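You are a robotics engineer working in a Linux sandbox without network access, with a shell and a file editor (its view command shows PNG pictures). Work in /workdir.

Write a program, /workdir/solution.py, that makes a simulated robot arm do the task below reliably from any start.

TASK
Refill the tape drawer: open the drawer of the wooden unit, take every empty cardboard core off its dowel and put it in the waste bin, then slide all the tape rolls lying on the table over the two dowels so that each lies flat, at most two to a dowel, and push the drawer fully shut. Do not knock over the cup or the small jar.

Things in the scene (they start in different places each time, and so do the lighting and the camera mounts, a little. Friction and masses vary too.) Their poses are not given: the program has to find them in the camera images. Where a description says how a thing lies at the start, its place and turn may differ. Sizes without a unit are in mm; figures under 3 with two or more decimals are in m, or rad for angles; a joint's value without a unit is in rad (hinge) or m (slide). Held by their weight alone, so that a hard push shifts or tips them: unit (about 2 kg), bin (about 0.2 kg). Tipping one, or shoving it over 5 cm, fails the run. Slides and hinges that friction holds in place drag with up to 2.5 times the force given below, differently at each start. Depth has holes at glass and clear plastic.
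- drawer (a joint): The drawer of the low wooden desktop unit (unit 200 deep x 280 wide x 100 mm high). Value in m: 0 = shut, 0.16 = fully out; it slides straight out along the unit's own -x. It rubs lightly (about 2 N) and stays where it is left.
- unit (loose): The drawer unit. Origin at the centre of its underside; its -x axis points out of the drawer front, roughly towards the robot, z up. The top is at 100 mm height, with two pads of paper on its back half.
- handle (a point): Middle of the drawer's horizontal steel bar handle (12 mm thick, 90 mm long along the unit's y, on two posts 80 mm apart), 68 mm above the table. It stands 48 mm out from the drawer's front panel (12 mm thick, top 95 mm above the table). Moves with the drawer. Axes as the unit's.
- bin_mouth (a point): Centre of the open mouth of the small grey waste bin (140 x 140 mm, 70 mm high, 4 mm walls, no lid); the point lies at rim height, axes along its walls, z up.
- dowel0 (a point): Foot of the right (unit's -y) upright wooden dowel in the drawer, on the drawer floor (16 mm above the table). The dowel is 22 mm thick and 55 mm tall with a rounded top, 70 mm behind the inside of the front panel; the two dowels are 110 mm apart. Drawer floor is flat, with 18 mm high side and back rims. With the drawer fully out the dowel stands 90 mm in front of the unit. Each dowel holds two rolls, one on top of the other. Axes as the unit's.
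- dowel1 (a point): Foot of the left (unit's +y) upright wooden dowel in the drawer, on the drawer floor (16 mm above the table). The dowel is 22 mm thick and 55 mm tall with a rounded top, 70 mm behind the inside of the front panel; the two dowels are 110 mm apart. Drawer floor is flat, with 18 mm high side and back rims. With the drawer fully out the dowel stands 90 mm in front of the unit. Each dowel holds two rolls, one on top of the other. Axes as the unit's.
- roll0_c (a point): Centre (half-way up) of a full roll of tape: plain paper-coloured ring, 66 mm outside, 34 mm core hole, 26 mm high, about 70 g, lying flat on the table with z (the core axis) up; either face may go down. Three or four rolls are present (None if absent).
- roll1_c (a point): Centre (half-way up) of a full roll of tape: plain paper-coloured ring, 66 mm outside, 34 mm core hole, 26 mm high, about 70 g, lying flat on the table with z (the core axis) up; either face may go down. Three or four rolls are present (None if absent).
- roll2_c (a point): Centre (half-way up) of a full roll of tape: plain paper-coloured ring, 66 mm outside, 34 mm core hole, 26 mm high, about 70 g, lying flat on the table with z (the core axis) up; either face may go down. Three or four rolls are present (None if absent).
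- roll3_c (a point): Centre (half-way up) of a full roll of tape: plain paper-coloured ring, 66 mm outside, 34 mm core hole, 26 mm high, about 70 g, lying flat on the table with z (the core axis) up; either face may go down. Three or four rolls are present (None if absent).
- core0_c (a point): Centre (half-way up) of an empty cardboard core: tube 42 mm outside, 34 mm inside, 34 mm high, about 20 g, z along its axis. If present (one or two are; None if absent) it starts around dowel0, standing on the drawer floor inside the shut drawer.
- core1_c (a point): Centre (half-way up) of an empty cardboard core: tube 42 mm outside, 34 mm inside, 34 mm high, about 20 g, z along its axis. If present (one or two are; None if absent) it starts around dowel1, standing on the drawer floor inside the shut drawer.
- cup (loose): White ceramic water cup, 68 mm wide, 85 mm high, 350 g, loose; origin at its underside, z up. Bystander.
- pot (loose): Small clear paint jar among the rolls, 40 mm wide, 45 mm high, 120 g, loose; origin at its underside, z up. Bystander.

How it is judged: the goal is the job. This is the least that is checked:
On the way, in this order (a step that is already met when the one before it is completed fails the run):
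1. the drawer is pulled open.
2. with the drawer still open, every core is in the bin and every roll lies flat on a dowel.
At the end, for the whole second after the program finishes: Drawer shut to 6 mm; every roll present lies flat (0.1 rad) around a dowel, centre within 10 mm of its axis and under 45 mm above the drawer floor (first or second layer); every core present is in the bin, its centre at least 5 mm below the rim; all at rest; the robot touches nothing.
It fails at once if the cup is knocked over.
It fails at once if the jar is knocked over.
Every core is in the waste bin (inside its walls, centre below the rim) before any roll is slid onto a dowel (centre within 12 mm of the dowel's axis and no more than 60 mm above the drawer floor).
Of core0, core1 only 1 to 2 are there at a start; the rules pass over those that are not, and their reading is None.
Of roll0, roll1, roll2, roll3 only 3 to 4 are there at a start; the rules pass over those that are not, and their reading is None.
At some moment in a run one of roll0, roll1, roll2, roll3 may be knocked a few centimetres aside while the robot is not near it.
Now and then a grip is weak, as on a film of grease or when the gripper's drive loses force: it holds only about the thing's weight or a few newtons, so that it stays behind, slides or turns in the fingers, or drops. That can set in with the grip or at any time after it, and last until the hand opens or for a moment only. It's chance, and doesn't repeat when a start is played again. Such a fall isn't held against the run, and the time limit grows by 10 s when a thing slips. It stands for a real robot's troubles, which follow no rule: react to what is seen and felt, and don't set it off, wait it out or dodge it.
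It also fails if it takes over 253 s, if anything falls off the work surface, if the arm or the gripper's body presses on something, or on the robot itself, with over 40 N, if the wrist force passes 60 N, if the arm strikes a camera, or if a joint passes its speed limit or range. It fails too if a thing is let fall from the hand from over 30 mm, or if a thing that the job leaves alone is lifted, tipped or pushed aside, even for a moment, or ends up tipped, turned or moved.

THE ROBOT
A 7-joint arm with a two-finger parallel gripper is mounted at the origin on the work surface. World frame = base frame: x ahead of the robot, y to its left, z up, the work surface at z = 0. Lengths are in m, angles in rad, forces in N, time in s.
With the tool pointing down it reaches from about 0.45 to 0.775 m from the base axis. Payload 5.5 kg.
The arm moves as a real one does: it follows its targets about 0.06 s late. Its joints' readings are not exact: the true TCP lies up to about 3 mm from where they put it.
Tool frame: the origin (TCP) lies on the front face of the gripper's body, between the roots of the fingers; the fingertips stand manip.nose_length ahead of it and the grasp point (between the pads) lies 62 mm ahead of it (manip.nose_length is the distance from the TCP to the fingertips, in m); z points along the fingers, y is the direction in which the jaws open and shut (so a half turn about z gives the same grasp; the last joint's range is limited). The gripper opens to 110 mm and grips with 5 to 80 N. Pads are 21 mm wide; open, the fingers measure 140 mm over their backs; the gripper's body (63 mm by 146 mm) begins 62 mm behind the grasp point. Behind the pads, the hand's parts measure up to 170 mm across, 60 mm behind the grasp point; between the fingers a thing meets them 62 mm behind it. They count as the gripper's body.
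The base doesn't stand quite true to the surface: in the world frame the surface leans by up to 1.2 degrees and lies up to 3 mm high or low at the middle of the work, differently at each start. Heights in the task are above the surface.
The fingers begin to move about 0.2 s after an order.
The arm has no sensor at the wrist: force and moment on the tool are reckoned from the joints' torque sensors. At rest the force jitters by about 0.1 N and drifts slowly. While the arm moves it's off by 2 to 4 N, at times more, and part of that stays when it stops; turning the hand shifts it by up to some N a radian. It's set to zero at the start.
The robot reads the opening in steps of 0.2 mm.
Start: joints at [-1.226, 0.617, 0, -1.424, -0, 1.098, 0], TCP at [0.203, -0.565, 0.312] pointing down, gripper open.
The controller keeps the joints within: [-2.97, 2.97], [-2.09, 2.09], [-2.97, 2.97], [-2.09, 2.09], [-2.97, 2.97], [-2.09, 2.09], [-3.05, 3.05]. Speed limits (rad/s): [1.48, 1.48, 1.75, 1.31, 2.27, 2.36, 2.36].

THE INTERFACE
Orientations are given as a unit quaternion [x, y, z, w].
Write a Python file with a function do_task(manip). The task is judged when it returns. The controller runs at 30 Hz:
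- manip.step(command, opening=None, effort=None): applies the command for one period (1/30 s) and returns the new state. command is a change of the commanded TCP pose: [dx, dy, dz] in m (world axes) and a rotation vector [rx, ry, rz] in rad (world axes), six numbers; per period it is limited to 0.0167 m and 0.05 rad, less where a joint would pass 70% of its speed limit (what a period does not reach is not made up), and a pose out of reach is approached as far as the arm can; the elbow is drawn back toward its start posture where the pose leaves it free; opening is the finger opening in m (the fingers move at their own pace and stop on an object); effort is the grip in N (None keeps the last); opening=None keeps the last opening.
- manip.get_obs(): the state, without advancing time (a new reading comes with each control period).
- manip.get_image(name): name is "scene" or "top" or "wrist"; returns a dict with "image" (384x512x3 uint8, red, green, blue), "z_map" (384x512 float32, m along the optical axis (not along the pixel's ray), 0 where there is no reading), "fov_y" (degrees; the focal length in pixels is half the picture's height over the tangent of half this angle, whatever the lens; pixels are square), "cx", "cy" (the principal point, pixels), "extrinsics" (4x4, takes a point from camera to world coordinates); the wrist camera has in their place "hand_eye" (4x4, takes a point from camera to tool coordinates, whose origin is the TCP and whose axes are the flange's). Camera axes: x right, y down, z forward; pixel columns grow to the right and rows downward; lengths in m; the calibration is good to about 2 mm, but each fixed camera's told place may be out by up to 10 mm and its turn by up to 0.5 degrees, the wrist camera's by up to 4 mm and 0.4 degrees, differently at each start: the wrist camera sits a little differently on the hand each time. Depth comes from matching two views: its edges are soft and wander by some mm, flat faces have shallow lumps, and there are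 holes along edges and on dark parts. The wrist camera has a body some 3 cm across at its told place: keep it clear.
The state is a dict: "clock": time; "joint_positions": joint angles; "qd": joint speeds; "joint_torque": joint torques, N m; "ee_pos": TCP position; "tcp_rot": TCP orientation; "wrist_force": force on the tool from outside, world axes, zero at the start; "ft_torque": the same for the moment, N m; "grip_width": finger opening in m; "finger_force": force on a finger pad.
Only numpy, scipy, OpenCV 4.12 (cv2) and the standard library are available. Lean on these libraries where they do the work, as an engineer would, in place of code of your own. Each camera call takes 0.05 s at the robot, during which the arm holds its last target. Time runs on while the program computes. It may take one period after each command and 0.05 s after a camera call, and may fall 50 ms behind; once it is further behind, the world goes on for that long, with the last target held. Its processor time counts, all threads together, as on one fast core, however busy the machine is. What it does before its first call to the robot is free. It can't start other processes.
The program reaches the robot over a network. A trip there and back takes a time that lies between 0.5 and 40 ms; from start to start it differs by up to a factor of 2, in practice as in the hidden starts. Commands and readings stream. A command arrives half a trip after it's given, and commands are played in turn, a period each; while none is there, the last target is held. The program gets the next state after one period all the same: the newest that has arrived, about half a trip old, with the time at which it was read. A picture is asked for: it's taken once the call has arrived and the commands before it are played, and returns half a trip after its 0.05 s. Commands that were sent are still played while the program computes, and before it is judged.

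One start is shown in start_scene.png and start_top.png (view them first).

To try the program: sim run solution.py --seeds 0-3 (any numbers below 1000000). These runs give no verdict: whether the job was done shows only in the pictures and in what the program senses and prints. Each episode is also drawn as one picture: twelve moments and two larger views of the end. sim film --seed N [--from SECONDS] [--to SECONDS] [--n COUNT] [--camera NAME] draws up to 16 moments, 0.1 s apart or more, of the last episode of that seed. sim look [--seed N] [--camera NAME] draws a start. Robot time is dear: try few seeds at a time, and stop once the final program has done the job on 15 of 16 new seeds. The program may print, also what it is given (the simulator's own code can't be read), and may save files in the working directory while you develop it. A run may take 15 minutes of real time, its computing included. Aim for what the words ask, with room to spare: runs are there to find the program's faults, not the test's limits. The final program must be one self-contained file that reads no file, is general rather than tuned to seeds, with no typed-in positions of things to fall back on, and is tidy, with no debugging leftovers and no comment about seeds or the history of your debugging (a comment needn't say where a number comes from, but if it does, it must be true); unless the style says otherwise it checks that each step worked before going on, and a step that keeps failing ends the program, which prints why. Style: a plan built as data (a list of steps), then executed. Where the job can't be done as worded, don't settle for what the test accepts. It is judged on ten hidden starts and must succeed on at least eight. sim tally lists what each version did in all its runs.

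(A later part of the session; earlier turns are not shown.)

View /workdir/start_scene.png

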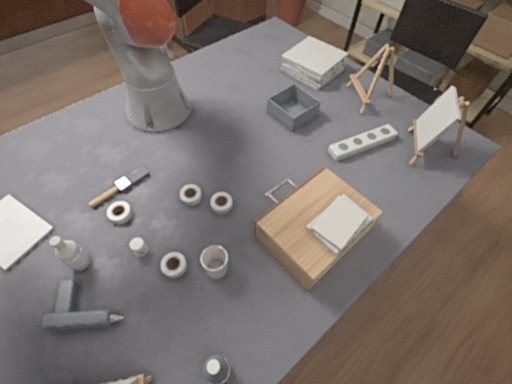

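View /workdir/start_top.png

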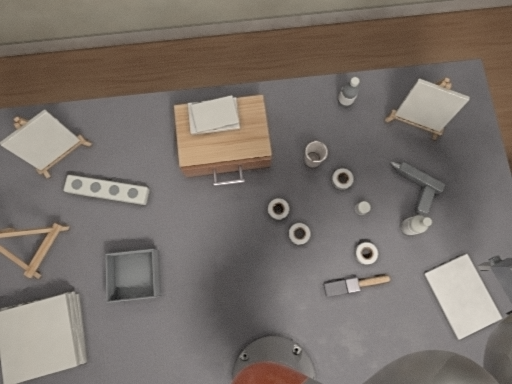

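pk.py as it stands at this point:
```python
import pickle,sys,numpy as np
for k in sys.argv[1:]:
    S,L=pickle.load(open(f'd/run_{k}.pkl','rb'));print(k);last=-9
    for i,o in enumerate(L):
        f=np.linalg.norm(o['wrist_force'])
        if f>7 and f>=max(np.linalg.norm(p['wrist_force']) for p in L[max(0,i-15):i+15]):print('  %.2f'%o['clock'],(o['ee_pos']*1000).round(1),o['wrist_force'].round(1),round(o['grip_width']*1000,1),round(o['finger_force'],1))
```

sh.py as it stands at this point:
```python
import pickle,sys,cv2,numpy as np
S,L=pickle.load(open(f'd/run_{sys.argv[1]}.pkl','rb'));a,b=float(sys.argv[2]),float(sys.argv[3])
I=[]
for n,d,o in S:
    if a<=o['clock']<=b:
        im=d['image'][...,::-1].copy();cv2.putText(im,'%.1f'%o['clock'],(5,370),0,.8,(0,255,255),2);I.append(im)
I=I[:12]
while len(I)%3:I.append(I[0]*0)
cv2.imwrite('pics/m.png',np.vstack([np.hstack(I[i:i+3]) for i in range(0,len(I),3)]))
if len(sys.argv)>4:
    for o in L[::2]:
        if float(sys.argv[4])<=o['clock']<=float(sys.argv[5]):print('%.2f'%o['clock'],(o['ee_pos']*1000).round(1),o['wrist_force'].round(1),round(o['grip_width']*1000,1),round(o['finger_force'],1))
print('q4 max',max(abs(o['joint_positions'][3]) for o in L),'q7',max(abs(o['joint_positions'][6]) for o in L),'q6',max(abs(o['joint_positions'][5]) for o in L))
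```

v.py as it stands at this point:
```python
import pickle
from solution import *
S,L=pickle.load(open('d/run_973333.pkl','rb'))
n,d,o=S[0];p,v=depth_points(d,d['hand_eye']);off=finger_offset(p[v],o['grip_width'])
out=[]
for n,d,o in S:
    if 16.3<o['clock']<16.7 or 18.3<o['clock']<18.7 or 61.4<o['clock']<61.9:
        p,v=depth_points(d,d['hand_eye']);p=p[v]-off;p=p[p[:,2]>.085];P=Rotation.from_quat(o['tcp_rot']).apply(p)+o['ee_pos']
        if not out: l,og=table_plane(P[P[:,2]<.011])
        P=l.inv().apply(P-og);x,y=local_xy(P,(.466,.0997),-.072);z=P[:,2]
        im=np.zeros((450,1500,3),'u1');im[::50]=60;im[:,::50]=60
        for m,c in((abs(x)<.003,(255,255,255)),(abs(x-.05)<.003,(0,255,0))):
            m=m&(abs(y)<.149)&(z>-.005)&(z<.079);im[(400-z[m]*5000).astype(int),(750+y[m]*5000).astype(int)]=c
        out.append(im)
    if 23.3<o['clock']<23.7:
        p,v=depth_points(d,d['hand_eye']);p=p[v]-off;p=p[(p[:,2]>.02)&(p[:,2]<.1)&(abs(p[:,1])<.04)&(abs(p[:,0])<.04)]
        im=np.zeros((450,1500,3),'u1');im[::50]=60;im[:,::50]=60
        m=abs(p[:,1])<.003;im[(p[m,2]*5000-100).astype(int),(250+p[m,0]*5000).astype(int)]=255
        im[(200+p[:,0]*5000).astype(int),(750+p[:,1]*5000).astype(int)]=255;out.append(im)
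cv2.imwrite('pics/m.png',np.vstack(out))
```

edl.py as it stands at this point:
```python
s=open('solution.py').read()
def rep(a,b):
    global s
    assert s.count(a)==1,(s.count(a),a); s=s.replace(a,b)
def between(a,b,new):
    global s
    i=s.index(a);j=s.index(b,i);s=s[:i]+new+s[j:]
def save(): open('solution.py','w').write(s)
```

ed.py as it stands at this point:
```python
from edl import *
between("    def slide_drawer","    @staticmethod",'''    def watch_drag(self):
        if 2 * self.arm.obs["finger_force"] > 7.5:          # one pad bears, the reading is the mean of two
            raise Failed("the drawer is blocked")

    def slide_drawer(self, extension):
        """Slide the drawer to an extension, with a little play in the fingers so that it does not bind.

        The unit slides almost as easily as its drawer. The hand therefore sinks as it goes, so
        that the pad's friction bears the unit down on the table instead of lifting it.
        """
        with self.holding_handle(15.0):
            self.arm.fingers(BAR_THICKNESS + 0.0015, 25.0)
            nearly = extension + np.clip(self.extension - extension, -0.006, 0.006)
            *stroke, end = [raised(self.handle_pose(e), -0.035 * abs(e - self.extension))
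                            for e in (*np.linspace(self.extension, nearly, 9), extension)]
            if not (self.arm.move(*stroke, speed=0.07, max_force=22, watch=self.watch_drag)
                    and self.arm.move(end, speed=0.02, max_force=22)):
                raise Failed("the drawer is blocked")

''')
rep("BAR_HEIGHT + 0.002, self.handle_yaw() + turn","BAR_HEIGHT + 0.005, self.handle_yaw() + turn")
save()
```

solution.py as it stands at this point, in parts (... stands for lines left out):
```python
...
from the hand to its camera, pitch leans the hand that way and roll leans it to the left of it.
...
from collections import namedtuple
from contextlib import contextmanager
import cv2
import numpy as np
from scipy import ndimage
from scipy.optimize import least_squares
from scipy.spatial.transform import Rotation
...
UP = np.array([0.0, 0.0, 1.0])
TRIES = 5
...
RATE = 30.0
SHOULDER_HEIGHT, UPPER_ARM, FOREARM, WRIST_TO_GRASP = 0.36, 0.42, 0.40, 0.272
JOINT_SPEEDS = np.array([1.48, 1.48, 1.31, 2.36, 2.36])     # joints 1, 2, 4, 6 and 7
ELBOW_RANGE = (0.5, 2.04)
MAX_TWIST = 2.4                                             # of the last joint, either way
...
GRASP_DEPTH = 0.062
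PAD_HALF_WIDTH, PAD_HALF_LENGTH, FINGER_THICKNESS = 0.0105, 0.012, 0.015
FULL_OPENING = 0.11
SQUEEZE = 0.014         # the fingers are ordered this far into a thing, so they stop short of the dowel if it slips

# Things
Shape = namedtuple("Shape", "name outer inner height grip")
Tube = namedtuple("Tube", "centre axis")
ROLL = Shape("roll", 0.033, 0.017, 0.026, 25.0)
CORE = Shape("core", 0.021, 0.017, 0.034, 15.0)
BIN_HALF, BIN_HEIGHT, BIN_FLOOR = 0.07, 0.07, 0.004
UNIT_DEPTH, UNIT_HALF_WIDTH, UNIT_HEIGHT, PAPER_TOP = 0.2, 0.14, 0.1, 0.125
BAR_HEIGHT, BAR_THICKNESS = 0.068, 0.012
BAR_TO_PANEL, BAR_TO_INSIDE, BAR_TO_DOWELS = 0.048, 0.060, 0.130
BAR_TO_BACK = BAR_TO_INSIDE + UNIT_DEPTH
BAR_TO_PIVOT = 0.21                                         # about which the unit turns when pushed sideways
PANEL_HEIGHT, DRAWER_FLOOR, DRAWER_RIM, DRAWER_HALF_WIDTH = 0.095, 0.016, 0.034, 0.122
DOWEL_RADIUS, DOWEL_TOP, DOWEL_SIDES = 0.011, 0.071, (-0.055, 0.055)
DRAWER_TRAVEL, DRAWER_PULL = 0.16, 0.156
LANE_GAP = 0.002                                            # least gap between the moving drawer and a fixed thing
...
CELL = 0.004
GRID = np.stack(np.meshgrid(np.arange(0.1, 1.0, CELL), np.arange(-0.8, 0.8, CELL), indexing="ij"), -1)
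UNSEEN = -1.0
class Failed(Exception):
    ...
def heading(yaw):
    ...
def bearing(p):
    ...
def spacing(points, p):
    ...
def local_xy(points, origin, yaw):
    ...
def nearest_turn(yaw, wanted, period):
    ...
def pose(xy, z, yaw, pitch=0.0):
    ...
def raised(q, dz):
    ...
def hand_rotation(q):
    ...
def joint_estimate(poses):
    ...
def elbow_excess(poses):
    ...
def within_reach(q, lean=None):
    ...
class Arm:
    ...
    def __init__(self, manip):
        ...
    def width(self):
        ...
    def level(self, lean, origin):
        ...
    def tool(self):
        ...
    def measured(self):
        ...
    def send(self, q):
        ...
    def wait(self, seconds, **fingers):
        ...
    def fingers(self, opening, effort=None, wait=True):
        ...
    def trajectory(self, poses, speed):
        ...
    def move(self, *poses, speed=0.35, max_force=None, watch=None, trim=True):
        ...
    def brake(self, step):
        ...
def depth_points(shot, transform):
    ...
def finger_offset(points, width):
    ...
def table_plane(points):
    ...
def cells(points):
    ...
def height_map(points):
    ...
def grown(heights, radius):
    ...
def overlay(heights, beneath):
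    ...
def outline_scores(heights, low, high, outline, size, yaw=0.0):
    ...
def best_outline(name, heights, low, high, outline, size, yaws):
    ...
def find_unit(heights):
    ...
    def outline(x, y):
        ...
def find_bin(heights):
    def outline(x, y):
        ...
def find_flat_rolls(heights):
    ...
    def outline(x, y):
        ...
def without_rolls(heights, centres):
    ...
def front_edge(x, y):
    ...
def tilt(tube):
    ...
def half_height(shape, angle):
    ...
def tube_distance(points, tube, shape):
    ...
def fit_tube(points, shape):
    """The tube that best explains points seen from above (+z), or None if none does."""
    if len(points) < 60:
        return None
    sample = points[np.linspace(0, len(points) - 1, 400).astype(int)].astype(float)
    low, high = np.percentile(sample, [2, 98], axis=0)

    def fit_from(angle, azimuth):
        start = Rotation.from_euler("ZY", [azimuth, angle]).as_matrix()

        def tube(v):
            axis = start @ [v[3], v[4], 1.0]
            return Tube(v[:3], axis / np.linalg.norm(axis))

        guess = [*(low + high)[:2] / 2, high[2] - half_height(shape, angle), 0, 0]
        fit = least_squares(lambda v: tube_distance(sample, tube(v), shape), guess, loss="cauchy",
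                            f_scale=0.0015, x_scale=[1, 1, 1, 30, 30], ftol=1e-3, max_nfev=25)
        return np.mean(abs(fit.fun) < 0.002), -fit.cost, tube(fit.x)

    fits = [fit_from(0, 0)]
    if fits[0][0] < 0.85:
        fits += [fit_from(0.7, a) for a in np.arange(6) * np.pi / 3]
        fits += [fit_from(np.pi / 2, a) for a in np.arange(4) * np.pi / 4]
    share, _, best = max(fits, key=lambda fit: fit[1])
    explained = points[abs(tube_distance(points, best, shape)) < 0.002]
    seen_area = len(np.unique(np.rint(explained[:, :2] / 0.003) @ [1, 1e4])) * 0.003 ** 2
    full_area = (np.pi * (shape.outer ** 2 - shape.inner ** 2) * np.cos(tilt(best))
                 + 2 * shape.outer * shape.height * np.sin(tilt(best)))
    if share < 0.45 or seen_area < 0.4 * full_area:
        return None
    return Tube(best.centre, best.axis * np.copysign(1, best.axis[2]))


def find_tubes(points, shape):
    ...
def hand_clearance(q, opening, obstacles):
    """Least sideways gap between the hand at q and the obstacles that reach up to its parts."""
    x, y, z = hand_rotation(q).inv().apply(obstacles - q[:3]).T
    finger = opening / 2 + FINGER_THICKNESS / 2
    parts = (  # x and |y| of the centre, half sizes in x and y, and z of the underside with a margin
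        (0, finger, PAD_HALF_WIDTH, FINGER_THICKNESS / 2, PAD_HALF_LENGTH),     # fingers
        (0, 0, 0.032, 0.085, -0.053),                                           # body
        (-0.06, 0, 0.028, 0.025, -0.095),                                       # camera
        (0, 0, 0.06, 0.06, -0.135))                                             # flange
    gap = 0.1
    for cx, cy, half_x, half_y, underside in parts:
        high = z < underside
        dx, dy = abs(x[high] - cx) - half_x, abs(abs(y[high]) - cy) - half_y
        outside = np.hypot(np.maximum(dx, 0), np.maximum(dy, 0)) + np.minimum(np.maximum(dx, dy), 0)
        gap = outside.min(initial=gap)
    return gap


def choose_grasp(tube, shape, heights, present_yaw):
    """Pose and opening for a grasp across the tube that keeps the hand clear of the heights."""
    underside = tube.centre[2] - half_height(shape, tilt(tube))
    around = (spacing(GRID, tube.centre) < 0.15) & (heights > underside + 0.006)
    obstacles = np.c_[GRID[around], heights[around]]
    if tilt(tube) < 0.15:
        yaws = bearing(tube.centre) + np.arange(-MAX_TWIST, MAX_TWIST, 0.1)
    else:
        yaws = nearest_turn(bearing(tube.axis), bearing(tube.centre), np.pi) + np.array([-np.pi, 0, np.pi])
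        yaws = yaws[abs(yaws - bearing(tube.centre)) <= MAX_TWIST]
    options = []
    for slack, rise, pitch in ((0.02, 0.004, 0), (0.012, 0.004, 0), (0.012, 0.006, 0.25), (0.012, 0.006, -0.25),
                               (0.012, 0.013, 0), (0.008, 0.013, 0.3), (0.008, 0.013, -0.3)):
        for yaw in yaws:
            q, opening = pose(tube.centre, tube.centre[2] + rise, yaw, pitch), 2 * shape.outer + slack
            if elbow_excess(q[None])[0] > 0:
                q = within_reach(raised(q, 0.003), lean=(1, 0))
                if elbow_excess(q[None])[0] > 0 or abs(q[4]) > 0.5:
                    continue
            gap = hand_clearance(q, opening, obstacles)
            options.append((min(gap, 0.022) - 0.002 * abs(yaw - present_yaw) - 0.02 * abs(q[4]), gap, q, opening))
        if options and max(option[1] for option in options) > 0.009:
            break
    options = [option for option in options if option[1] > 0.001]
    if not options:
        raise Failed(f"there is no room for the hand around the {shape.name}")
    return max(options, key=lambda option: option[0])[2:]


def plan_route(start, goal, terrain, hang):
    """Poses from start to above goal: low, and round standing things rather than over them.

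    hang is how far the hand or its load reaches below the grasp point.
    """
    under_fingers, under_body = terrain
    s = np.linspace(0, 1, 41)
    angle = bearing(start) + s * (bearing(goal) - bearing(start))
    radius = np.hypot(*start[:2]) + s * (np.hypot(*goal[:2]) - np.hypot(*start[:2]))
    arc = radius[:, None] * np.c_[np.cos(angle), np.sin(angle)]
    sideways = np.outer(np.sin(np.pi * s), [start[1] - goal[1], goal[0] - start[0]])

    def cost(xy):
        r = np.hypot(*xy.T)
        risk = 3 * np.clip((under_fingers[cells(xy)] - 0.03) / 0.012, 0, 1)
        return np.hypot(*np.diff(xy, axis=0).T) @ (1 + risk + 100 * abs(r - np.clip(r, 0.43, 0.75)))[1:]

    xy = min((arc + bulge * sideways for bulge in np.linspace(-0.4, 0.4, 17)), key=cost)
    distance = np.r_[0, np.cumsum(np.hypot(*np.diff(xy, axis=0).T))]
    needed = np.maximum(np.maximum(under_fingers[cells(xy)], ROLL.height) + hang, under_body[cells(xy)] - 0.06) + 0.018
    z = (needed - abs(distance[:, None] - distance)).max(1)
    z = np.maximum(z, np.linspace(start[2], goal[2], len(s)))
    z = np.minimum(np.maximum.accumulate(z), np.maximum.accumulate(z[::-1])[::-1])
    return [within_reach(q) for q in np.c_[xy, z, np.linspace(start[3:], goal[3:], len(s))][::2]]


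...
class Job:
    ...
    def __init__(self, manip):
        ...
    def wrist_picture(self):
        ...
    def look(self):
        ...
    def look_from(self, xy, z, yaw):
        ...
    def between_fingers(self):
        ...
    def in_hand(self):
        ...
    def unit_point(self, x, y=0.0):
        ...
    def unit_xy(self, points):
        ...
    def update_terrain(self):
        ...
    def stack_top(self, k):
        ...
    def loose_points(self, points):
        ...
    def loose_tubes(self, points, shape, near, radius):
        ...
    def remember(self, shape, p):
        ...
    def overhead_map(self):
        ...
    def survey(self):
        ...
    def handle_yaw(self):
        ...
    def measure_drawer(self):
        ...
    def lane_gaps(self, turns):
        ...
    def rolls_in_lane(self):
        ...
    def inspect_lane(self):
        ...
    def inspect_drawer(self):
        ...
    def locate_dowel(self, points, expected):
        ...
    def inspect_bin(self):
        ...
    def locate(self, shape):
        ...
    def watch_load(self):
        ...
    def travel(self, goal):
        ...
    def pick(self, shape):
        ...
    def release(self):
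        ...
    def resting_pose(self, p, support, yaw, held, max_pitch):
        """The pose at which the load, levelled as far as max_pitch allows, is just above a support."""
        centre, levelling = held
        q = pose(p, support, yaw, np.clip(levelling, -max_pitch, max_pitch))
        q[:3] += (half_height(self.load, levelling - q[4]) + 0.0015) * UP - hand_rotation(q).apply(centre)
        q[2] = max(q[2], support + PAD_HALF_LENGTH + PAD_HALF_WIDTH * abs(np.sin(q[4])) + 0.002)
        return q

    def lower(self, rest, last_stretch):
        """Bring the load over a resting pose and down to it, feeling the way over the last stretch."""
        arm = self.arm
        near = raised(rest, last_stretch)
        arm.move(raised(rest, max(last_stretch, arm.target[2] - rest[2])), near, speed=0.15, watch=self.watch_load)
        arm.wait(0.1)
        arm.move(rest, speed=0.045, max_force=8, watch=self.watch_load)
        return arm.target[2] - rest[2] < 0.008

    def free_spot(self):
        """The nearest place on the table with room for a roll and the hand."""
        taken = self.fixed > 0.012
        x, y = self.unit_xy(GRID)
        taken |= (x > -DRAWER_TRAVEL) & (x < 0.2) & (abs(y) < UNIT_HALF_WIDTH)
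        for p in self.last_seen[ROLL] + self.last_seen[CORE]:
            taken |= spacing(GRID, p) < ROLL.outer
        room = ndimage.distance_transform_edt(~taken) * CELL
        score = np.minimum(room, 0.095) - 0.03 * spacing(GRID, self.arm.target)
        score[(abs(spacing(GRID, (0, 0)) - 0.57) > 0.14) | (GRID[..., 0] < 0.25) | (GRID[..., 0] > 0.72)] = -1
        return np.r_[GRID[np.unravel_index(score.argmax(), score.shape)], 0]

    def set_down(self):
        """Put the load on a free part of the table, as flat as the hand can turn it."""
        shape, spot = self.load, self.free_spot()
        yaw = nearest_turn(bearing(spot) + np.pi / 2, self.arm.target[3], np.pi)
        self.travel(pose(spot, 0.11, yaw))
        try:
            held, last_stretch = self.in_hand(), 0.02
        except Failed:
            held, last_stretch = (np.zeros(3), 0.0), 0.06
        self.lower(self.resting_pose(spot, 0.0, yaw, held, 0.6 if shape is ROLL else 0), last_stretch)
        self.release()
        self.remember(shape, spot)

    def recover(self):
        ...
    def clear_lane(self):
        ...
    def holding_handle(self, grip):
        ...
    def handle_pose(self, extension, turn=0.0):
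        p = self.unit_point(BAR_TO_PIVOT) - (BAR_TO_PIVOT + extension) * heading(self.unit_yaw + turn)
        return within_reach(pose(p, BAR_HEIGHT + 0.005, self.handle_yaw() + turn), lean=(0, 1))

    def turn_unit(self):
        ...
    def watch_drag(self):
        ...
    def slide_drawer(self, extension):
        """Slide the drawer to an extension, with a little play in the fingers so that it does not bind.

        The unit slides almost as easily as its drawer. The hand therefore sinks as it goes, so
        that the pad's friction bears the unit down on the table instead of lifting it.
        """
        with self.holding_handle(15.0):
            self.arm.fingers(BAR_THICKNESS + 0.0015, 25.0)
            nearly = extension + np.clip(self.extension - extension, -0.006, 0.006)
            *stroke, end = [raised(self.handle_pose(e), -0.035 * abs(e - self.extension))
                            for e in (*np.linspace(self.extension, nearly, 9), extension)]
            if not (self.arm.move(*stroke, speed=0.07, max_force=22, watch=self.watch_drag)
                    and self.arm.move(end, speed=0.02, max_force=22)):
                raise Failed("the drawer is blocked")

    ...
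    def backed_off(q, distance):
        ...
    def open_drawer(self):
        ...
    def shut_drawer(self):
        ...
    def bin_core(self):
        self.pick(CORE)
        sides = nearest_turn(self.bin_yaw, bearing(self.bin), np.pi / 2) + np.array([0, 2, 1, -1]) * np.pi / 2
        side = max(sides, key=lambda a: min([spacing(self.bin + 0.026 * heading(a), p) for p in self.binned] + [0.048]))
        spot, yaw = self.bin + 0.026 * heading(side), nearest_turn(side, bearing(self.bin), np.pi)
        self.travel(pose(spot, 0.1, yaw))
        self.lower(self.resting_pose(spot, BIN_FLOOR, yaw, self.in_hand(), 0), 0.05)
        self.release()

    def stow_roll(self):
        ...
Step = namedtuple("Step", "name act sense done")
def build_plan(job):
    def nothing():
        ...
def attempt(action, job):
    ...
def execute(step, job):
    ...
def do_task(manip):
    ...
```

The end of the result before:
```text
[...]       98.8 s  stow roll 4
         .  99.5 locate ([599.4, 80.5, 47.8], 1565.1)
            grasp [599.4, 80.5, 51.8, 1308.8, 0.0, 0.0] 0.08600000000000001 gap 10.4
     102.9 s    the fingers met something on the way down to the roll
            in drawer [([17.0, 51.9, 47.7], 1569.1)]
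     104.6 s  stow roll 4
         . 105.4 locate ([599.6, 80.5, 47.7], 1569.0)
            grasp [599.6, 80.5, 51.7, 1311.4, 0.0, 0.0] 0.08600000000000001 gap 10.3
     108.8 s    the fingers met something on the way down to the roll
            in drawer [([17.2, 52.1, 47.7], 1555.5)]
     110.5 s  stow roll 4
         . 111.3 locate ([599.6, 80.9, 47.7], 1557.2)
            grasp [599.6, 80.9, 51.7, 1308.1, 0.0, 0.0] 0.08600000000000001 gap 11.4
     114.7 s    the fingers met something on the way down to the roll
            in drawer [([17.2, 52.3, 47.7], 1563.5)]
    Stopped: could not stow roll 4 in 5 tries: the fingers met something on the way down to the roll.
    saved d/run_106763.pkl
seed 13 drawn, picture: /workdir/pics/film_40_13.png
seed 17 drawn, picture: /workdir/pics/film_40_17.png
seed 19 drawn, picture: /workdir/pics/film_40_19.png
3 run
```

```bash
cd /workdir; sed -i 's/f>7/f>13/' pk.py; python3 pk.py 191609 106763; python3 sh.py 191609 0 1 73.4 74.6;  python3 sh.py 106763 91 100 95.8 97.1
```

View /workdir/pics/m.png

```text
191609
  16.21 [ 459.2 -386.4   87.2] [-11.4   6.2  51.3] 64.4 25.1
106763
  16.09 [ 450.8 -141.7   92.8] [-7.2  1.  38.7] 63.7 25.0
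  96.68 [598.9  79.9 113.4] [-6.4 -1.4 15.8] 86.0 8.4
  108.45 [598.5  79.3 113.2] [-4.1 -1.  12.7] 86.0 6.2
  114.34 [598.5  79.7 113.2] [-4.8 -0.7 12.5] 86.0 6.2
73.40 [535.1  89.6 116.1] [ 0.  -0.7  2. ] 64.9 25.0
73.47 [535.1  89.6 113.1] [-0.  -0.7  2.1] 64.9 25.0
73.53 [535.1  89.7 110.1] [-0.2 -0.1  1.6] 64.9 25.0
73.60 [535.1  89.8 107.3] [-0.3  0.1  1.3] 64.9 25.0
73.67 [535.1  89.8 105.1] [-0.  -0.1  0.4] 64.9 25.0
73.73 [535.   89.8 103.9] [ 0.  -0.7  0.6] 64.9 25.0
73.80 [535.   89.8 103.5] [-0.1 -0.7  1. ] 64.9 25.0
73.87 [535.1  89.8 103.5] [ 0.2 -0.6  1.2] 64.9 25.0
73.93 [535.1  89.8 103.5] [-0.2 -0.6  1.2] 64.9 25.0
74.00 [535.1  89.8 103.5] [-0.2 -0.6  1.2] 64.9 25.0
74.07 [535.1  89.8 103.5] [-0.3 -0.8  1.2] 64.9 25.0
74.13 [535.1  89.8 103.5] [-0.1 -0.7  0.9] 64.9 25.0
74.20 [535.1  89.8 103.5] [-0.3 -0.5  1.9] 72.5 0.0
74.27 [535.1  89.8 103.5] [-0.2 -0.5  1.9] 75.9 0.0
74.33 [535.1  89.8 103.6] [-0.3 -0.2  1.8] 76.7 0.0
74.40 [535.1  89.8 103.5] [-0.  -0.5  2. ] 76.9 0.0
74.47 [535.1  89.8 103.5] [-0.1 -0.5  1.7] 77.0 0.0
74.53 [535.1  89.8 103.6] [-0.1 -0.6  1. ] 77.0 0.0
74.60 [535.   89.8 105.3] [-0.6  0.3 -1.5] 77.0 0.0
q4 max 2.042329857173087 q7 1.5889512466038442 q6 1.1803781655370837
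95.82 [598.2  79.3 172.9] [-0.4 -0.1  1.2] 86.0 0.0
95.88 [598.2  79.3 168.9] [-1.2 -0.9  0.9] 86.0 0.0
95.95 [598.3  79.3 163.9] [-1.1 -1.2  0.1] 86.0 0.0
96.02 [598.3  79.4 158.5] [-1.2 -0.8 -1.1] 86.0 0.0
96.08 [598.3  79.5 153.2] [-0.5  0.3  0.1] 86.0 0.0
96.15 [598.4  79.5 147.8] [-1.   0.1 -0.3] 86.0 0.0
96.22 [598.4  79.6 142.5] [-0.4 -0.5  0.3] 86.0 0.0
96.28 [598.5  79.6 137.2] [-0. -0. -0.] 86.0 0.0
96.35 [598.5  79.7 131.8] [ 0.  -0.4  0.1] 86.0 0.0
96.42 [598.6  79.7 126.5] [-0.7  0.   0.8] 86.0 0.0
96.48 [598.6  79.8 121.4] [-0.6 -0.1 -0.2] 86.0 0.0
96.55 [598.6  79.8 117. ] [-0.7 -0.1 -1.7] 86.0 0.0
96.62 [598.6  79.8 114.2] [-1.6 -0.6  3.4] 86.0 2.9
96.68 [598.9  79.9 113.4] [-6.4 -1.4 15.8] 86.0 8.4
96.75 [598.9  79.9 113.5] [-5.  -1.   9.4] 86.0 5.2
96.82 [598.7  79.9 114.5] [-1.2 -1.  -2.2] 86.0 0.0
96.88 [598.7  79.8 116.6] [-0.4 -1.2  0.2] 86.0 0.0
96.95 [598.8  79.8 117.1] [-0.8 -1.2 -1.4] 86.0 0.0
97.02 [598.7  79.8 117.1] [-1.  -0.9 -1.5] 86.0 0.0
97.08 [598.7  79.8 117.1] [-1.  -1.1 -2.1] 86.0 0.0
q4 max 2.05478964934853 q7 1.4337077945143972 q6 1.2910812762079567
```

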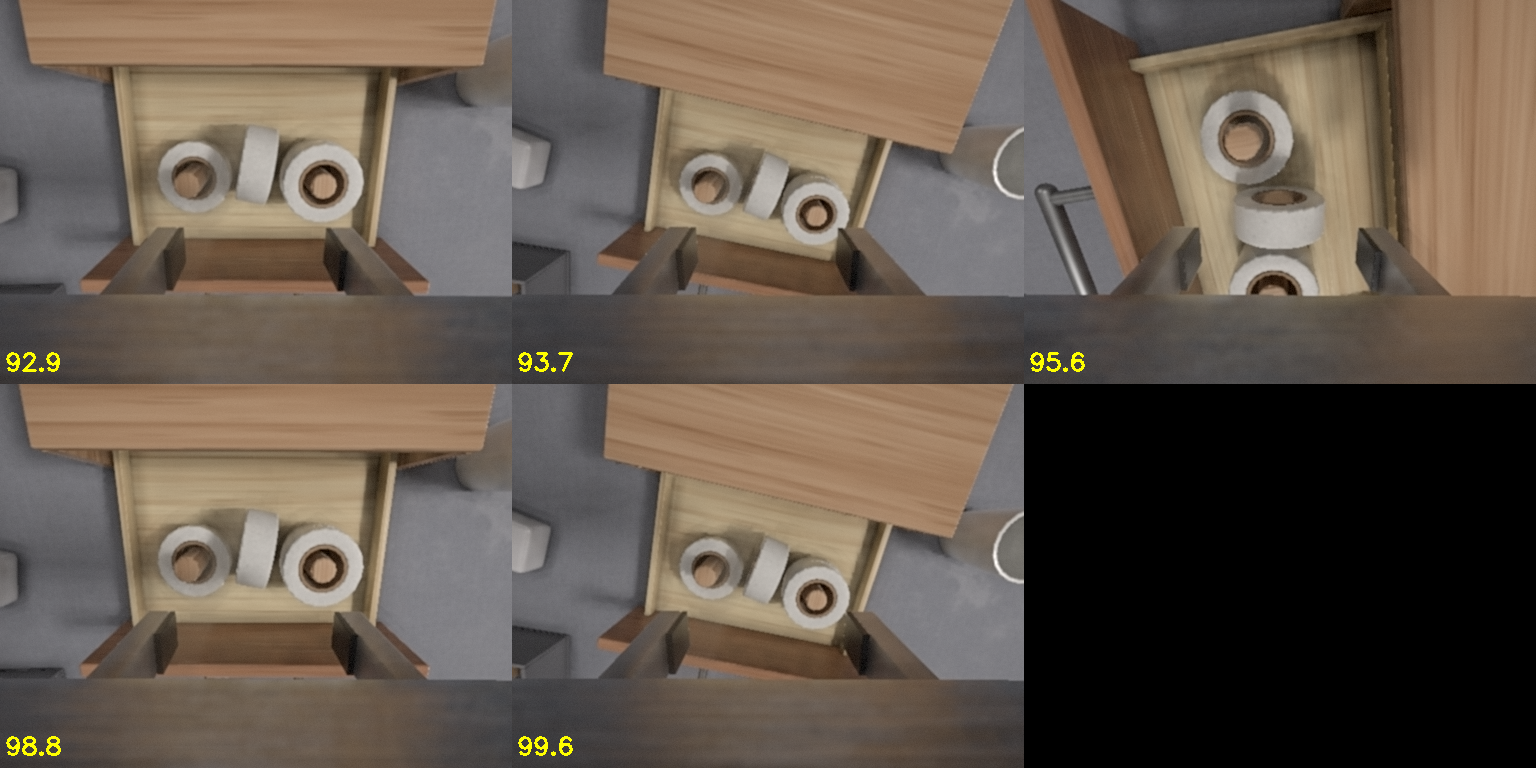

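```bash
cd /workdir; cat > ex.py <<'E'

def do_task(manip):
    import pickle
    a=Arm(manip);a.fingers(.086)
    a.move(pose((.55,-.25),.4,-.6),pose((.70,-.16),.5,-.7,-.7))
    d=manip.get_image('scene');p,v=depth_points(d,d['extrinsics']);r,t=a.tool();p=r.inv().apply(p[v]-t);p=p[np.linalg.norm(p,axis=1)<.16]
    im=np.zeros((768,1024,3),'u1');im[::40]=60;im[:,::40]=60
    im[np.clip((400+p[:,2]*4000).astype(int),0,767),np.clip((520+p[:,1]*4000).astype(int),0,1023)]=255
    cv2.imwrite('pics/m.png',np.hstack([cv2.resize(d['image'][...,::-1],None,fx=2,fy=2),im]))
E
cat solution.py ex.py > t.py; sim run t.py --seeds 3 | head -5
cat > v.py <<'E'
import pickle
from solution import *
S,L=pickle.load(open('d/run_191609.pkl','rb'))
n,d,o=S[0];p,v=depth_points(d,d['hand_eye']);off=finger_offset(p[v],o['grip_width'])
for n,d,o in S:
    if 32.2<o['clock']<32.6:
        p,v=depth_points(d,d['hand_eye']);p=p[v]-off;p=p[p[:,2]>.085];P=Rotation.from_quat(o['tcp_rot']).apply(p)+o['ee_pos']
        l,og=table_plane(P[P[:,2]<.011]);P=l.inv().apply(P-og)
        c=P[(spacing(P,(.5326,-.0183))<.02)&(P[:,2]>.069)].mean(0);r=spacing(P,c);q=P[(r>.014)&(r<.035)&(P[:,2]>.023)]
        print(c,np.histogram(q[:,2],np.arange(.02,.075,.002))[0]);print(fit_tube(q,CORE))
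E
python3 v.py
```

View /workdir/pics/m.png

```text
seed 3: ran (4.33 s)
  peaks (forces smoothed over 0.04 s; joint_speed as a share of its limit): {'wrist_N': 4.18, 'joint_speed': 0.58}
seed 3 drawn, picture: /workdir/pics/film_41_3.png
1 run
[ 0.53324307 -0.01775232  0.0707542 ] [  0   0   5   3   3   3   2   2   4   4   5  14  41  86 313  44   9   3
   0   0   0   0   0   0   0   0   0]
Tube(centre=array([ 0.53235138, -0.01825177,  0.0410659 ]), axis=array([-0.04839154, -0.04281437,  0.99791041]))
```

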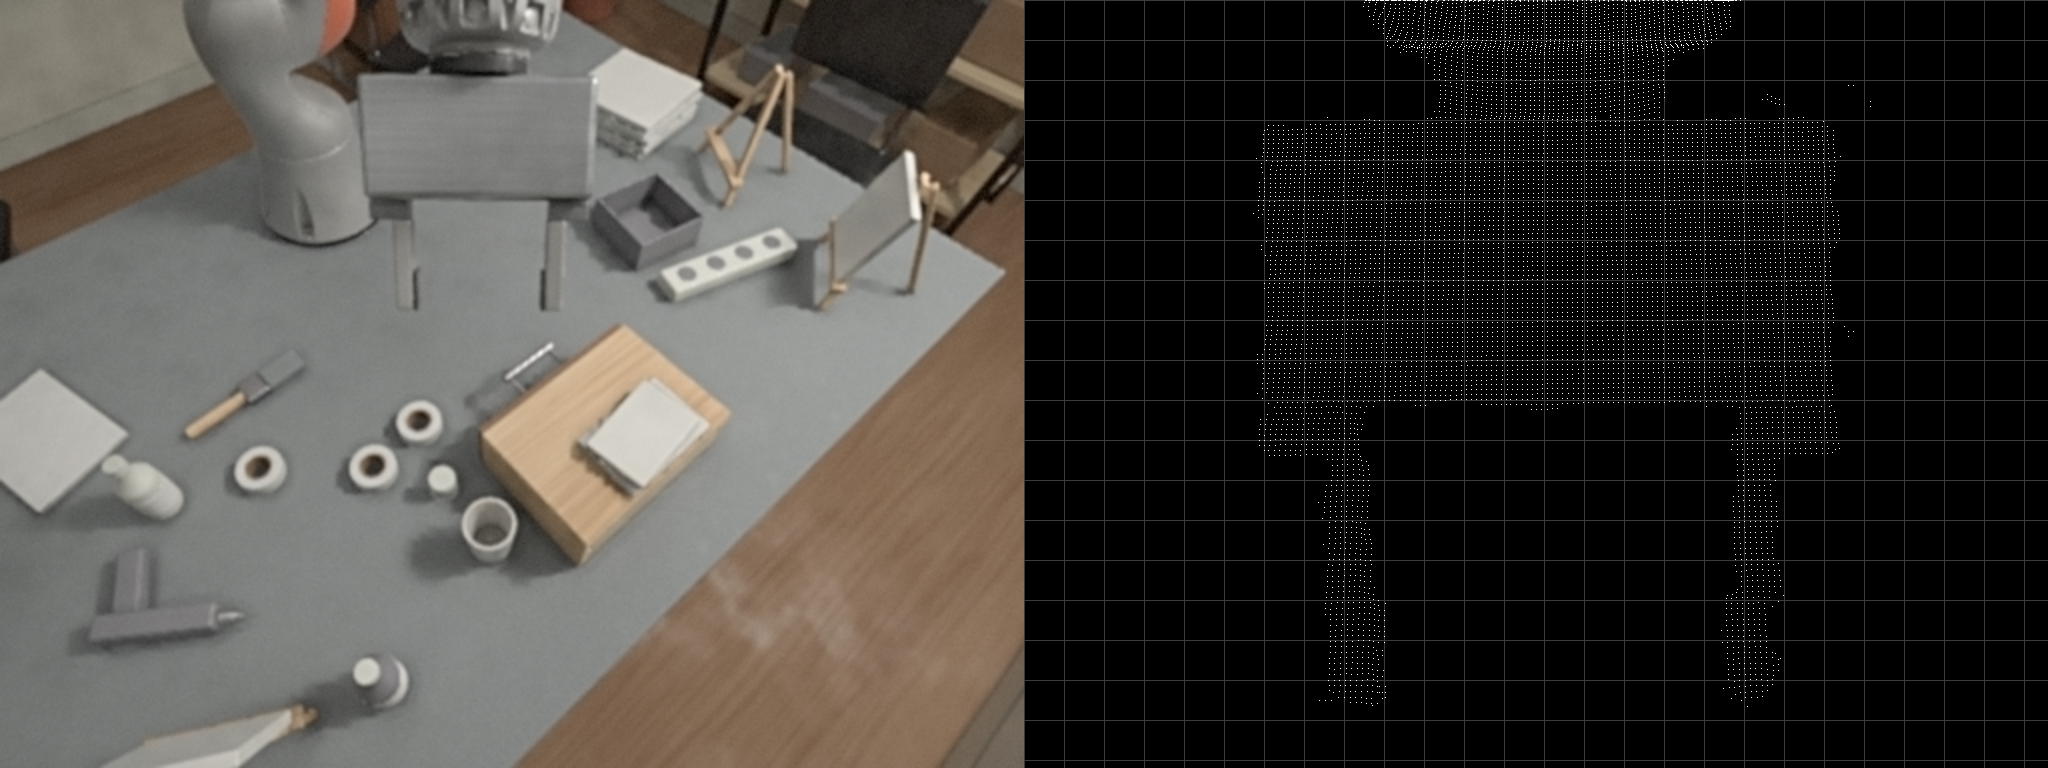

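```bash
cd /workdir; cat > ed.py <<'E'
from edl import *
rep('0.026, 25.0)','0.026, 15.0)');rep('0.034, 15.0)','0.034, 10.0)')
rep('''        (0, 0, 0.032, 0.085, -0.053),                                           # body
''','''        (0, opening / 2 + 0.015, 0.018, 0.016, -0.045),                         # their carriages
        (0, 0, 0.032, 0.075, -0.056),                                           # body
''')
rep("under_body[cells(xy)] - 0.06) + 0.018","under_body[cells(xy)] - 0.05) + 0.018")
rep('''(0.012, 0.004, 0), (0.012, 0.006, 0.25), (0.012, 0.006, -0.25),
                               (0.012, 0.013, 0), (0.008, 0.013, 0.3), (0.008, 0.013, -0.3)):''',
'''(0.012, 0.004, 0), (0.012, 0.008, 0), (0.012, 0.006, 0.25),
                               (0.012, 0.006, -0.25), (0.008, 0.012, 0), (0.008, 0.012, 0.3), (0.008, 0.012, -0.3)):
        if rise > 0.008 and tilt(tube) > 0.15:
            continue''')
between("    def fit_from(angle","    explained = points[",'''    def refine(centre, axis):
        turn = Rotation.align_vectors(axis, UP)[0].as_matrix()

        def tube(v):
            leant = turn @ [v[3], v[4], 1.0]
            return Tube(centre + v[:3], leant / np.linalg.norm(leant) * np.copysign(1, leant[2]))

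        fit = least_squares(lambda v: tube_distance(sample, tube(0.003 * v * [1, 1, 1, 30, 30]), shape), np.zeros(5),
                            loss="cauchy", f_scale=0.0015, ftol=1e-3, max_nfev=25)
        return -fit.cost, abs(fit.fun) < 0.002, tube(0.003 * fit.x * [1, 1, 1, 30, 30])

    def fit_from(angle, azimuth):
        return refine(np.r_[(low + high)[:2] / 2, high[2] - half_height(shape, angle)],
                      np.sin(angle) * heading(azimuth) + np.cos(angle) * UP)

    fits = [fit_from(0, 0)]
    if fits[0][1].mean() < 0.85:
        fits += [fit_from(0.7, a) for a in np.arange(6) * np.pi / 3]
        fits += [fit_from(np.pi / 2, a) for a in np.arange(4) * np.pi / 4]
    _, inliers, best = max(fits, key=lambda fit: fit[0])
    if inliers.mean() < 0.45:
        return None
    # A thin wall fits at any height, so bring the upper face down to the uppermost points.
    overshoot = shape.height / 2 - np.percentile((sample[inliers] - best.centre) @ best.axis, 96)
    if overshoot > 0.002 and tilt(best) < 1.2:
        best = refine(best.centre - overshoot * best.axis, best.axis)[2]
''')
rep('''    if share < 0.45 or seen_area < 0.4 * full_area:
        return None
    return Tube(best.centre, best.axis * np.copysign(1, best.axis[2]))
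''','''    return best if seen_area > 0.4 * full_area else None
''')
rep('''        def tube(v):
            leant = turn @ [v[3], v[4], 1.0]
            return Tube(centre + v[:3],''','''        def tube(v):
            leant = turn @ [0.1 * v[3], 0.1 * v[4], 1.0]
            return Tube(centre + 0.003 * v[:3],''')
rep("tube(0.003 * v * [1, 1, 1, 30, 30])","tube(v)");rep("tube(0.003 * fit.x * [1, 1, 1, 30, 30])","tube(fit.x)")
between("    def lower(self","    def free_spot",'''    def lower(self, rest, last_stretch):
        """Bring the load over a resting pose and down, slowly over the last stretch. True if it got there.

        A load that has slid in the fingers touches down early, which is as good.
        """
        arm = self.arm
        arm.move(raised(rest, max(last_stretch, arm.target[2] - rest[2])), speed=0.15, watch=self.watch_load)
        if arm.move(raised(rest, last_stretch), speed=0.1, max_force=11, watch=self.watch_load):
            arm.move(rest, speed=0.04, max_force=7, watch=self.watch_load)
        return arm.target[2] - rest[2] < 0.019

''')
rep('''        self.lower(self.resting_pose(spot, BIN_FLOOR, yaw, self.in_hand(), 0), 0.05)
''','''        if not self.lower(self.resting_pose(spot, BIN_FLOOR, yaw, self.in_hand(), 0), 0.045):
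            raise Failed("the core met something on the way into the bin")
''')
rep('''        self.lower(self.resting_pose(spot, 0.0, yaw, held, 0.6 if shape is ROLL else 0), last_stretch)
''','''        rest = self.resting_pose(spot, 0.0, yaw, held, 0.6 if shape is ROLL else 0)
        if not self.lower(rest, last_stretch):
            self.arm.move(rest, speed=0.02, max_force=12, watch=self.watch_load)
''')
rep("held, last_stretch = self.in_hand(), 0.02\n","held, last_stretch = self.in_hand(), 0.025\n")
rep("BAR_HEIGHT + 0.005, self","BAR_HEIGHT + 0.0065, self");rep("-0.035 * abs","-0.03 * abs")
save()
E
python3 ed.py; python3 v.py
cat > inj2.py <<'E'

_n={'roll':0,'core':0}
def _edge(job,shape):
    a=job.arm
    global choose_grasp
    cg=choose_grasp
    def forced(t,s,h,y):
        q,o=cg(t,s,h,y);q[4]=-.7;q[2]+=.004;q[3]=bearing(q)+1.57;return q,o
    if shape is CORE:
        job.pick(CORE);job.set_down()
    choose_grasp=forced
    try: job.pick(shape)
    finally: choose_grasp=cg
    spot=job.free_spot();yaw=bearing(spot)+1.57
    job.travel(pose(spot,.12,yaw));c,l=job.in_hand()
    q=pose(spot,0,yaw,l+1.57);q[:3]+=(shape.outer+.002)*UP-hand_rotation(q).apply(c)
    job.lower(q,.02);job.release();job.remember(shape,spot+[0,0,0] if shape is ROLL else spot+[.0,-.35,0]);print('  !! left on edge',_m(spot))
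    raise Failed('test')
_sr,_bc=Job.stow_roll,Job.bin_core
def _a(s):
    _n['roll']+=1
    _edge(s,ROLL) if _n['roll']==1 else _sr(s)
def _b(s):
    _n['core']+=1
    _edge(s,CORE) if _n['core']==1 else _bc(s)
Job.stow_roll,Job.bin_core=_a,_b
E
cat solution.py dbg.py inj2.py rec.py > ti.py; sim run ti.py --seeds 8 | grep -v -e lane_gaps -e inspect_drawer
```

```text
[ 0.53324307 -0.01775232  0.0707542 ] [  0   0   5   3   3   3   2   2   4   4   5  14  41  86 313  44   9   3
   0   0   0   0   0   0   0   0   0]
Tube(centre=array([ 0.53228132, -0.01820431,  0.03245279]), axis=array([0.01130017, 0.00676969, 0.99991323]))
seed 8: ran (144.84 s, 1.93 s of it while the program computed)
  peaks (forces smoothed over 0.04 s; joint_speed as a share of its limit): {'wrist_N': 8.81, 'joint_speed': 0.7}
  printed:
       0.0 s  survey the table
         .   7.6 measure_drawer ([618.6, 111.9], 64.7, -0.0)
         .   7.6 survey ([1.7000000476837158, 0.8999999761581421, -2.5], [[508.0, -200.0, 13.0], [584.0, -400.0, 13.0], [476.0, -40.0, 13.0]], [376.0, 396.0, 0.0])
       7.6 s  move the rolls out of the drawer's path
         .   9.5 locate ([472.3, -34.8, 12.0], 4.7)
            grasp [472.3, -34.8, 16.0, -73.6, 0.0, 0.0] 0.08600000000000001 gap 46.6
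         .  14.6 in_hand ([-1.4, 0.0, 3.8], -4.2, 65.4)
      19.8 s  open the drawer
         .  21.6 measure_drawer ([618.8, 110.6], 63.6, 0.1)
         .  30.7 measure_drawer ([618.0, 112.2], 67.3, 153.0)
      30.7 s  find the dowels and cores
      32.4 s  bin core 1
         .  33.1 locate ([597.2, 55.0, 32.1], 5.9)
            grasp [597.2, 55.0, 36.1, -8.2, 0.0, 0.0] 0.062 gap 12.9
         .  38.7 in_hand ([-1.3, 0.1, 3.4], 2.7, 41.3)
         .  43.7 locate ([606.5, -124.0, 15.8], 6.4)
            grasp [606.5, -124.0, 19.8, -201.7, 0.0, 0.0] 0.062 gap 45.3
      48.5 s    the core slipped from the fingers
      52.0 s  bin core 1
         .  54.2 locate ([604.9, -123.3, 15.8], 4.5)
            grasp [604.9, -123.3, 19.8, -201.0, 0.0, 0.0] 0.062 gap 45.9
         .  61.5 in_hand ([-0.9, -0.1, 3.4], -0.2, 40.8)
      66.0 s  stow roll 1
         .  67.9 locate ([414.3, -115.4, 11.5], 6.3)
            grasp [414.3, -115.4, 15.5, -271.7, 0.0, 0.0] 0.08600000000000001 gap 35.9
         .  74.7 in_hand ([2.1, -0.0, 6.6], -692.8, 65.4)
      !! left on edge [416.0, -116.0, 0.0]
      79.1 s    test
            in drawer []
      80.8 s  stow roll 1
         .  82.2 locate ([412.9, -110.7, 31.5], 1567.8)
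            grasp [412.9, -110.7, 35.5, -1839.4, 0.0, 0.0] 0.08600000000000001 gap 35.4
         .  89.2 in_hand ([0.7, -0.1, 3.8], 1562.1, 65.4)
      89.2 s    the roll has turned in the fingers
         .  91.0 in_hand ([1.1, -0.1, 3.8], 1546.8, 65.4)
            in drawer []
      96.2 s  stow roll 1
         .  97.3 locate ([612.2, -91.6, 12.3], 7.0)
            grasp [612.2, -91.6, 16.3, -648.5, 0.0, 0.0] 0.08600000000000001 gap 22.2
         . 102.7 in_hand ([-0.6, -0.1, 3.8], -6.2, 65.1)
            in drawer [([-1.1, -0.8, 29.0], 5.6)]
     107.5 s  stow roll 2
         . 108.9 locate ([504.8, -194.1, 11.9], 5.0)
            grasp [504.8, -194.1, 15.9, -867.0, 0.0, 0.0] 0.08600000000000001 gap 20.4
         . 115.4 in_hand ([-0.6, 0.1, 3.9], -5.1, 65.2)
            in drawer [([-1.7, -0.7, 28.9], 4.9)]
     120.2 s  stow roll 3
         . 122.0 locate ([587.9, -312.9, 12.1], 3.5)
            grasp [587.9, -312.9, 16.1, -1189.1, 0.0, 0.0] 0.08600000000000001 gap 22.8
         . 128.4 in_hand ([-0.8, -0.0, 3.9], -8.4, 64.1)
            in drawer [([-0.3, -0.6, 55.1], 3.6)]
     132.5 s  shut the drawer
         . 134.2 measure_drawer ([618.3, 112.2], 69.9, 153.2)
         . 143.3 measure_drawer ([618.6, 111.0], 64.7, 0.0)
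    Done: 1 core(s) in the bin, rolls on the dowels [2, 1], drawer 0.0 mm from shut.
    saved d/run_289733.pkl
seed 8 drawn, picture: /workdir/pics/film_42_8.png
1 run
```

```bash
cd /workdir; python3 sh.py 289733 43 55 46.6 48.6; python3 - <<'E'
import pickle,numpy as np
S,L=pickle.load(open('/workdir/d/run_289733.pkl','rb'))
lim=np.array([1.48,1.48,1.75,1.31,2.27,2.36,2.36])
print([(round(o['clock'],1),int((abs(o['qd'])/lim).argmax())) for o in L if (abs(o['qd'])/lim).max()>.67])
E
```

View /workdir/pics/m.png

```text
46.66 [ 599.5 -162.8   93.8] [6.7 5.2 2. ] 61.9 0.0
46.73 [ 599.4 -162.8   88.4] [6.6 5.2 2. ] 61.9 0.0
46.79 [ 599.4 -162.8   83.1] [6.  4.4 1.8] 61.9 0.0
46.86 [ 599.3 -162.9   77.9] [5.3 4.1 1.2] 61.9 0.0
46.92 [ 599.2 -162.9   73.6] [6.3 5.2 0.8] 61.9 0.0
46.99 [ 599.2 -162.9   70.8] [6.3 4.9 0.7] 61.9 0.0
47.06 [ 599.1 -162.9   69.7] [6.2 5.  1.4] 61.9 0.0
47.12 [ 599.2 -162.9   69.5] [6.3 5.1 1.7] 61.9 0.0
47.19 [ 599.2 -162.9   69.5] [6.3 4.9 1.6] 61.9 0.0
47.26 [ 599.2 -162.9   69.5] [6.3 4.9 1.6] 61.9 0.0
47.33 [ 599.2 -162.9   69.5] [6.3 5.1 1.8] 61.9 0.0
47.39 [ 599.2 -162.9   69.6] [6.2 5.1 1.6] 61.9 0.0
47.46 [ 599.2 -162.9   69.5] [6.3 5.3 1.8] 50.5 0.0
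47.52 [ 599.2 -162.9   69.5] [6.3 5.1 1.8] 41.3 10.0
47.59 [ 599.2 -162.9   69.5] [6.2 5.  1.7] 41.3 10.0
47.66 [ 599.2 -162.9   69.5] [6.3 5.3 1.7] 40.8 11.0
47.73 [ 599.2 -162.9   69.6] [6.5 4.8 1.2] 41.0 1.8
47.79 [ 599.2 -162.9   70.4] [6.2 5.  0.1] 41.0 1.6
47.86 [ 599.2 -162.9   72.7] [ 6.5  5.5 -0.6] 41.0 1.6
47.92 [ 599.2 -162.8   76.7] [ 6.1  5.4 -0.3] 41.0 1.6
47.99 [ 599.3 -162.8   81.7] [5.7 5.1 0.8] 41.0 1.5
48.06 [ 599.4 -162.9   87.1] [ 5.9  4.2 -0.2] 41.0 1.5
48.12 [ 599.5 -162.8   92.4] [5.9 5.2 0.3] 40.8 1.5
48.19 [ 599.6 -162.9   97.5] [6.  4.3 0.4] 38.7 0.1
48.26 [ 599.6 -162.8  101.5] [5.9 4.3 0.5] 30.7 0.0
48.33 [ 599.6 -162.8  103.8] [5.6 4.1 0.3] 28.7 0.0
48.39 [ 599.6 -162.8  104.6] [5.5 4.5 0.2] 28.2 0.0
48.46 [ 599.6 -162.8  104.6] [ 5.6  4.4 -0.5] 28.1 0.0
48.52 [ 599.6 -162.8  104.6] [ 5.8  4.3 -0.5] 28.1 0.0
48.59 [ 599.6 -162.8  104.6] [ 5.6  4.6 -0.5] 28.1 0.0
q4 max 2.041328413877382 q7 2.4576664229898215 q6 1.3039486095950104
[(44.7, 6), (44.7, 6), (44.8, 6), (44.8, 6), (50.2, 0), (50.2, 0), (50.2, 0), (50.3, 0), (50.3, 0), (50.3, 0), (50.4, 0), (50.4, 0), (50.4, 0), (50.5, 0), (50.5, 0), (50.5, 0), (50.6, 0), (50.6, 0), (50.6, 0), (50.7, 0), (50.7, 0), (50.7, 0), (50.8, 0), (50.8, 0), (50.8, 0), (50.9, 0), (50.9, 0), (50.9, 0), (51.0, 0), (51.0, 0), (51.0, 0), (68.6, 6), (68.7, 6), (68.7, 6), (68.7, 6), (68.8, 6), (68.8, 6), (68.8, 6), (68.9, 6), (68.9, 6), (68.9, 6), (69.0, 6), (69.0, 6), (69.0, 6), (69.1, 6), (69.1, 6), (69.1, 6), (69.2, 6), (69.2, 6), (69.2, 6), (69.3, 6), (69.3, 6), (73.6, 0), (73.6, 0), (73.6, 0), (73.7, 0), (73.7, 0), (73.7, 0), (73.8, 0), (73.8, 0), (73.8, 0), (73.9, 0), (73.9, 0), (75.1, 0), (75.2, 0), (75.2, 0), (75.2, 0), (75.3, 0), (75.3, 0), (75.3, 0), (75.4, 0), (75.4, 0), (75.4, 0), (75.5, 0), (75.5, 0), (75.5, 0), (75.6, 0), (75.6, 0), (91.5, 0), (91.5, 0), (91.5, 0), (91.5, 0), (91.6, 0)]
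```

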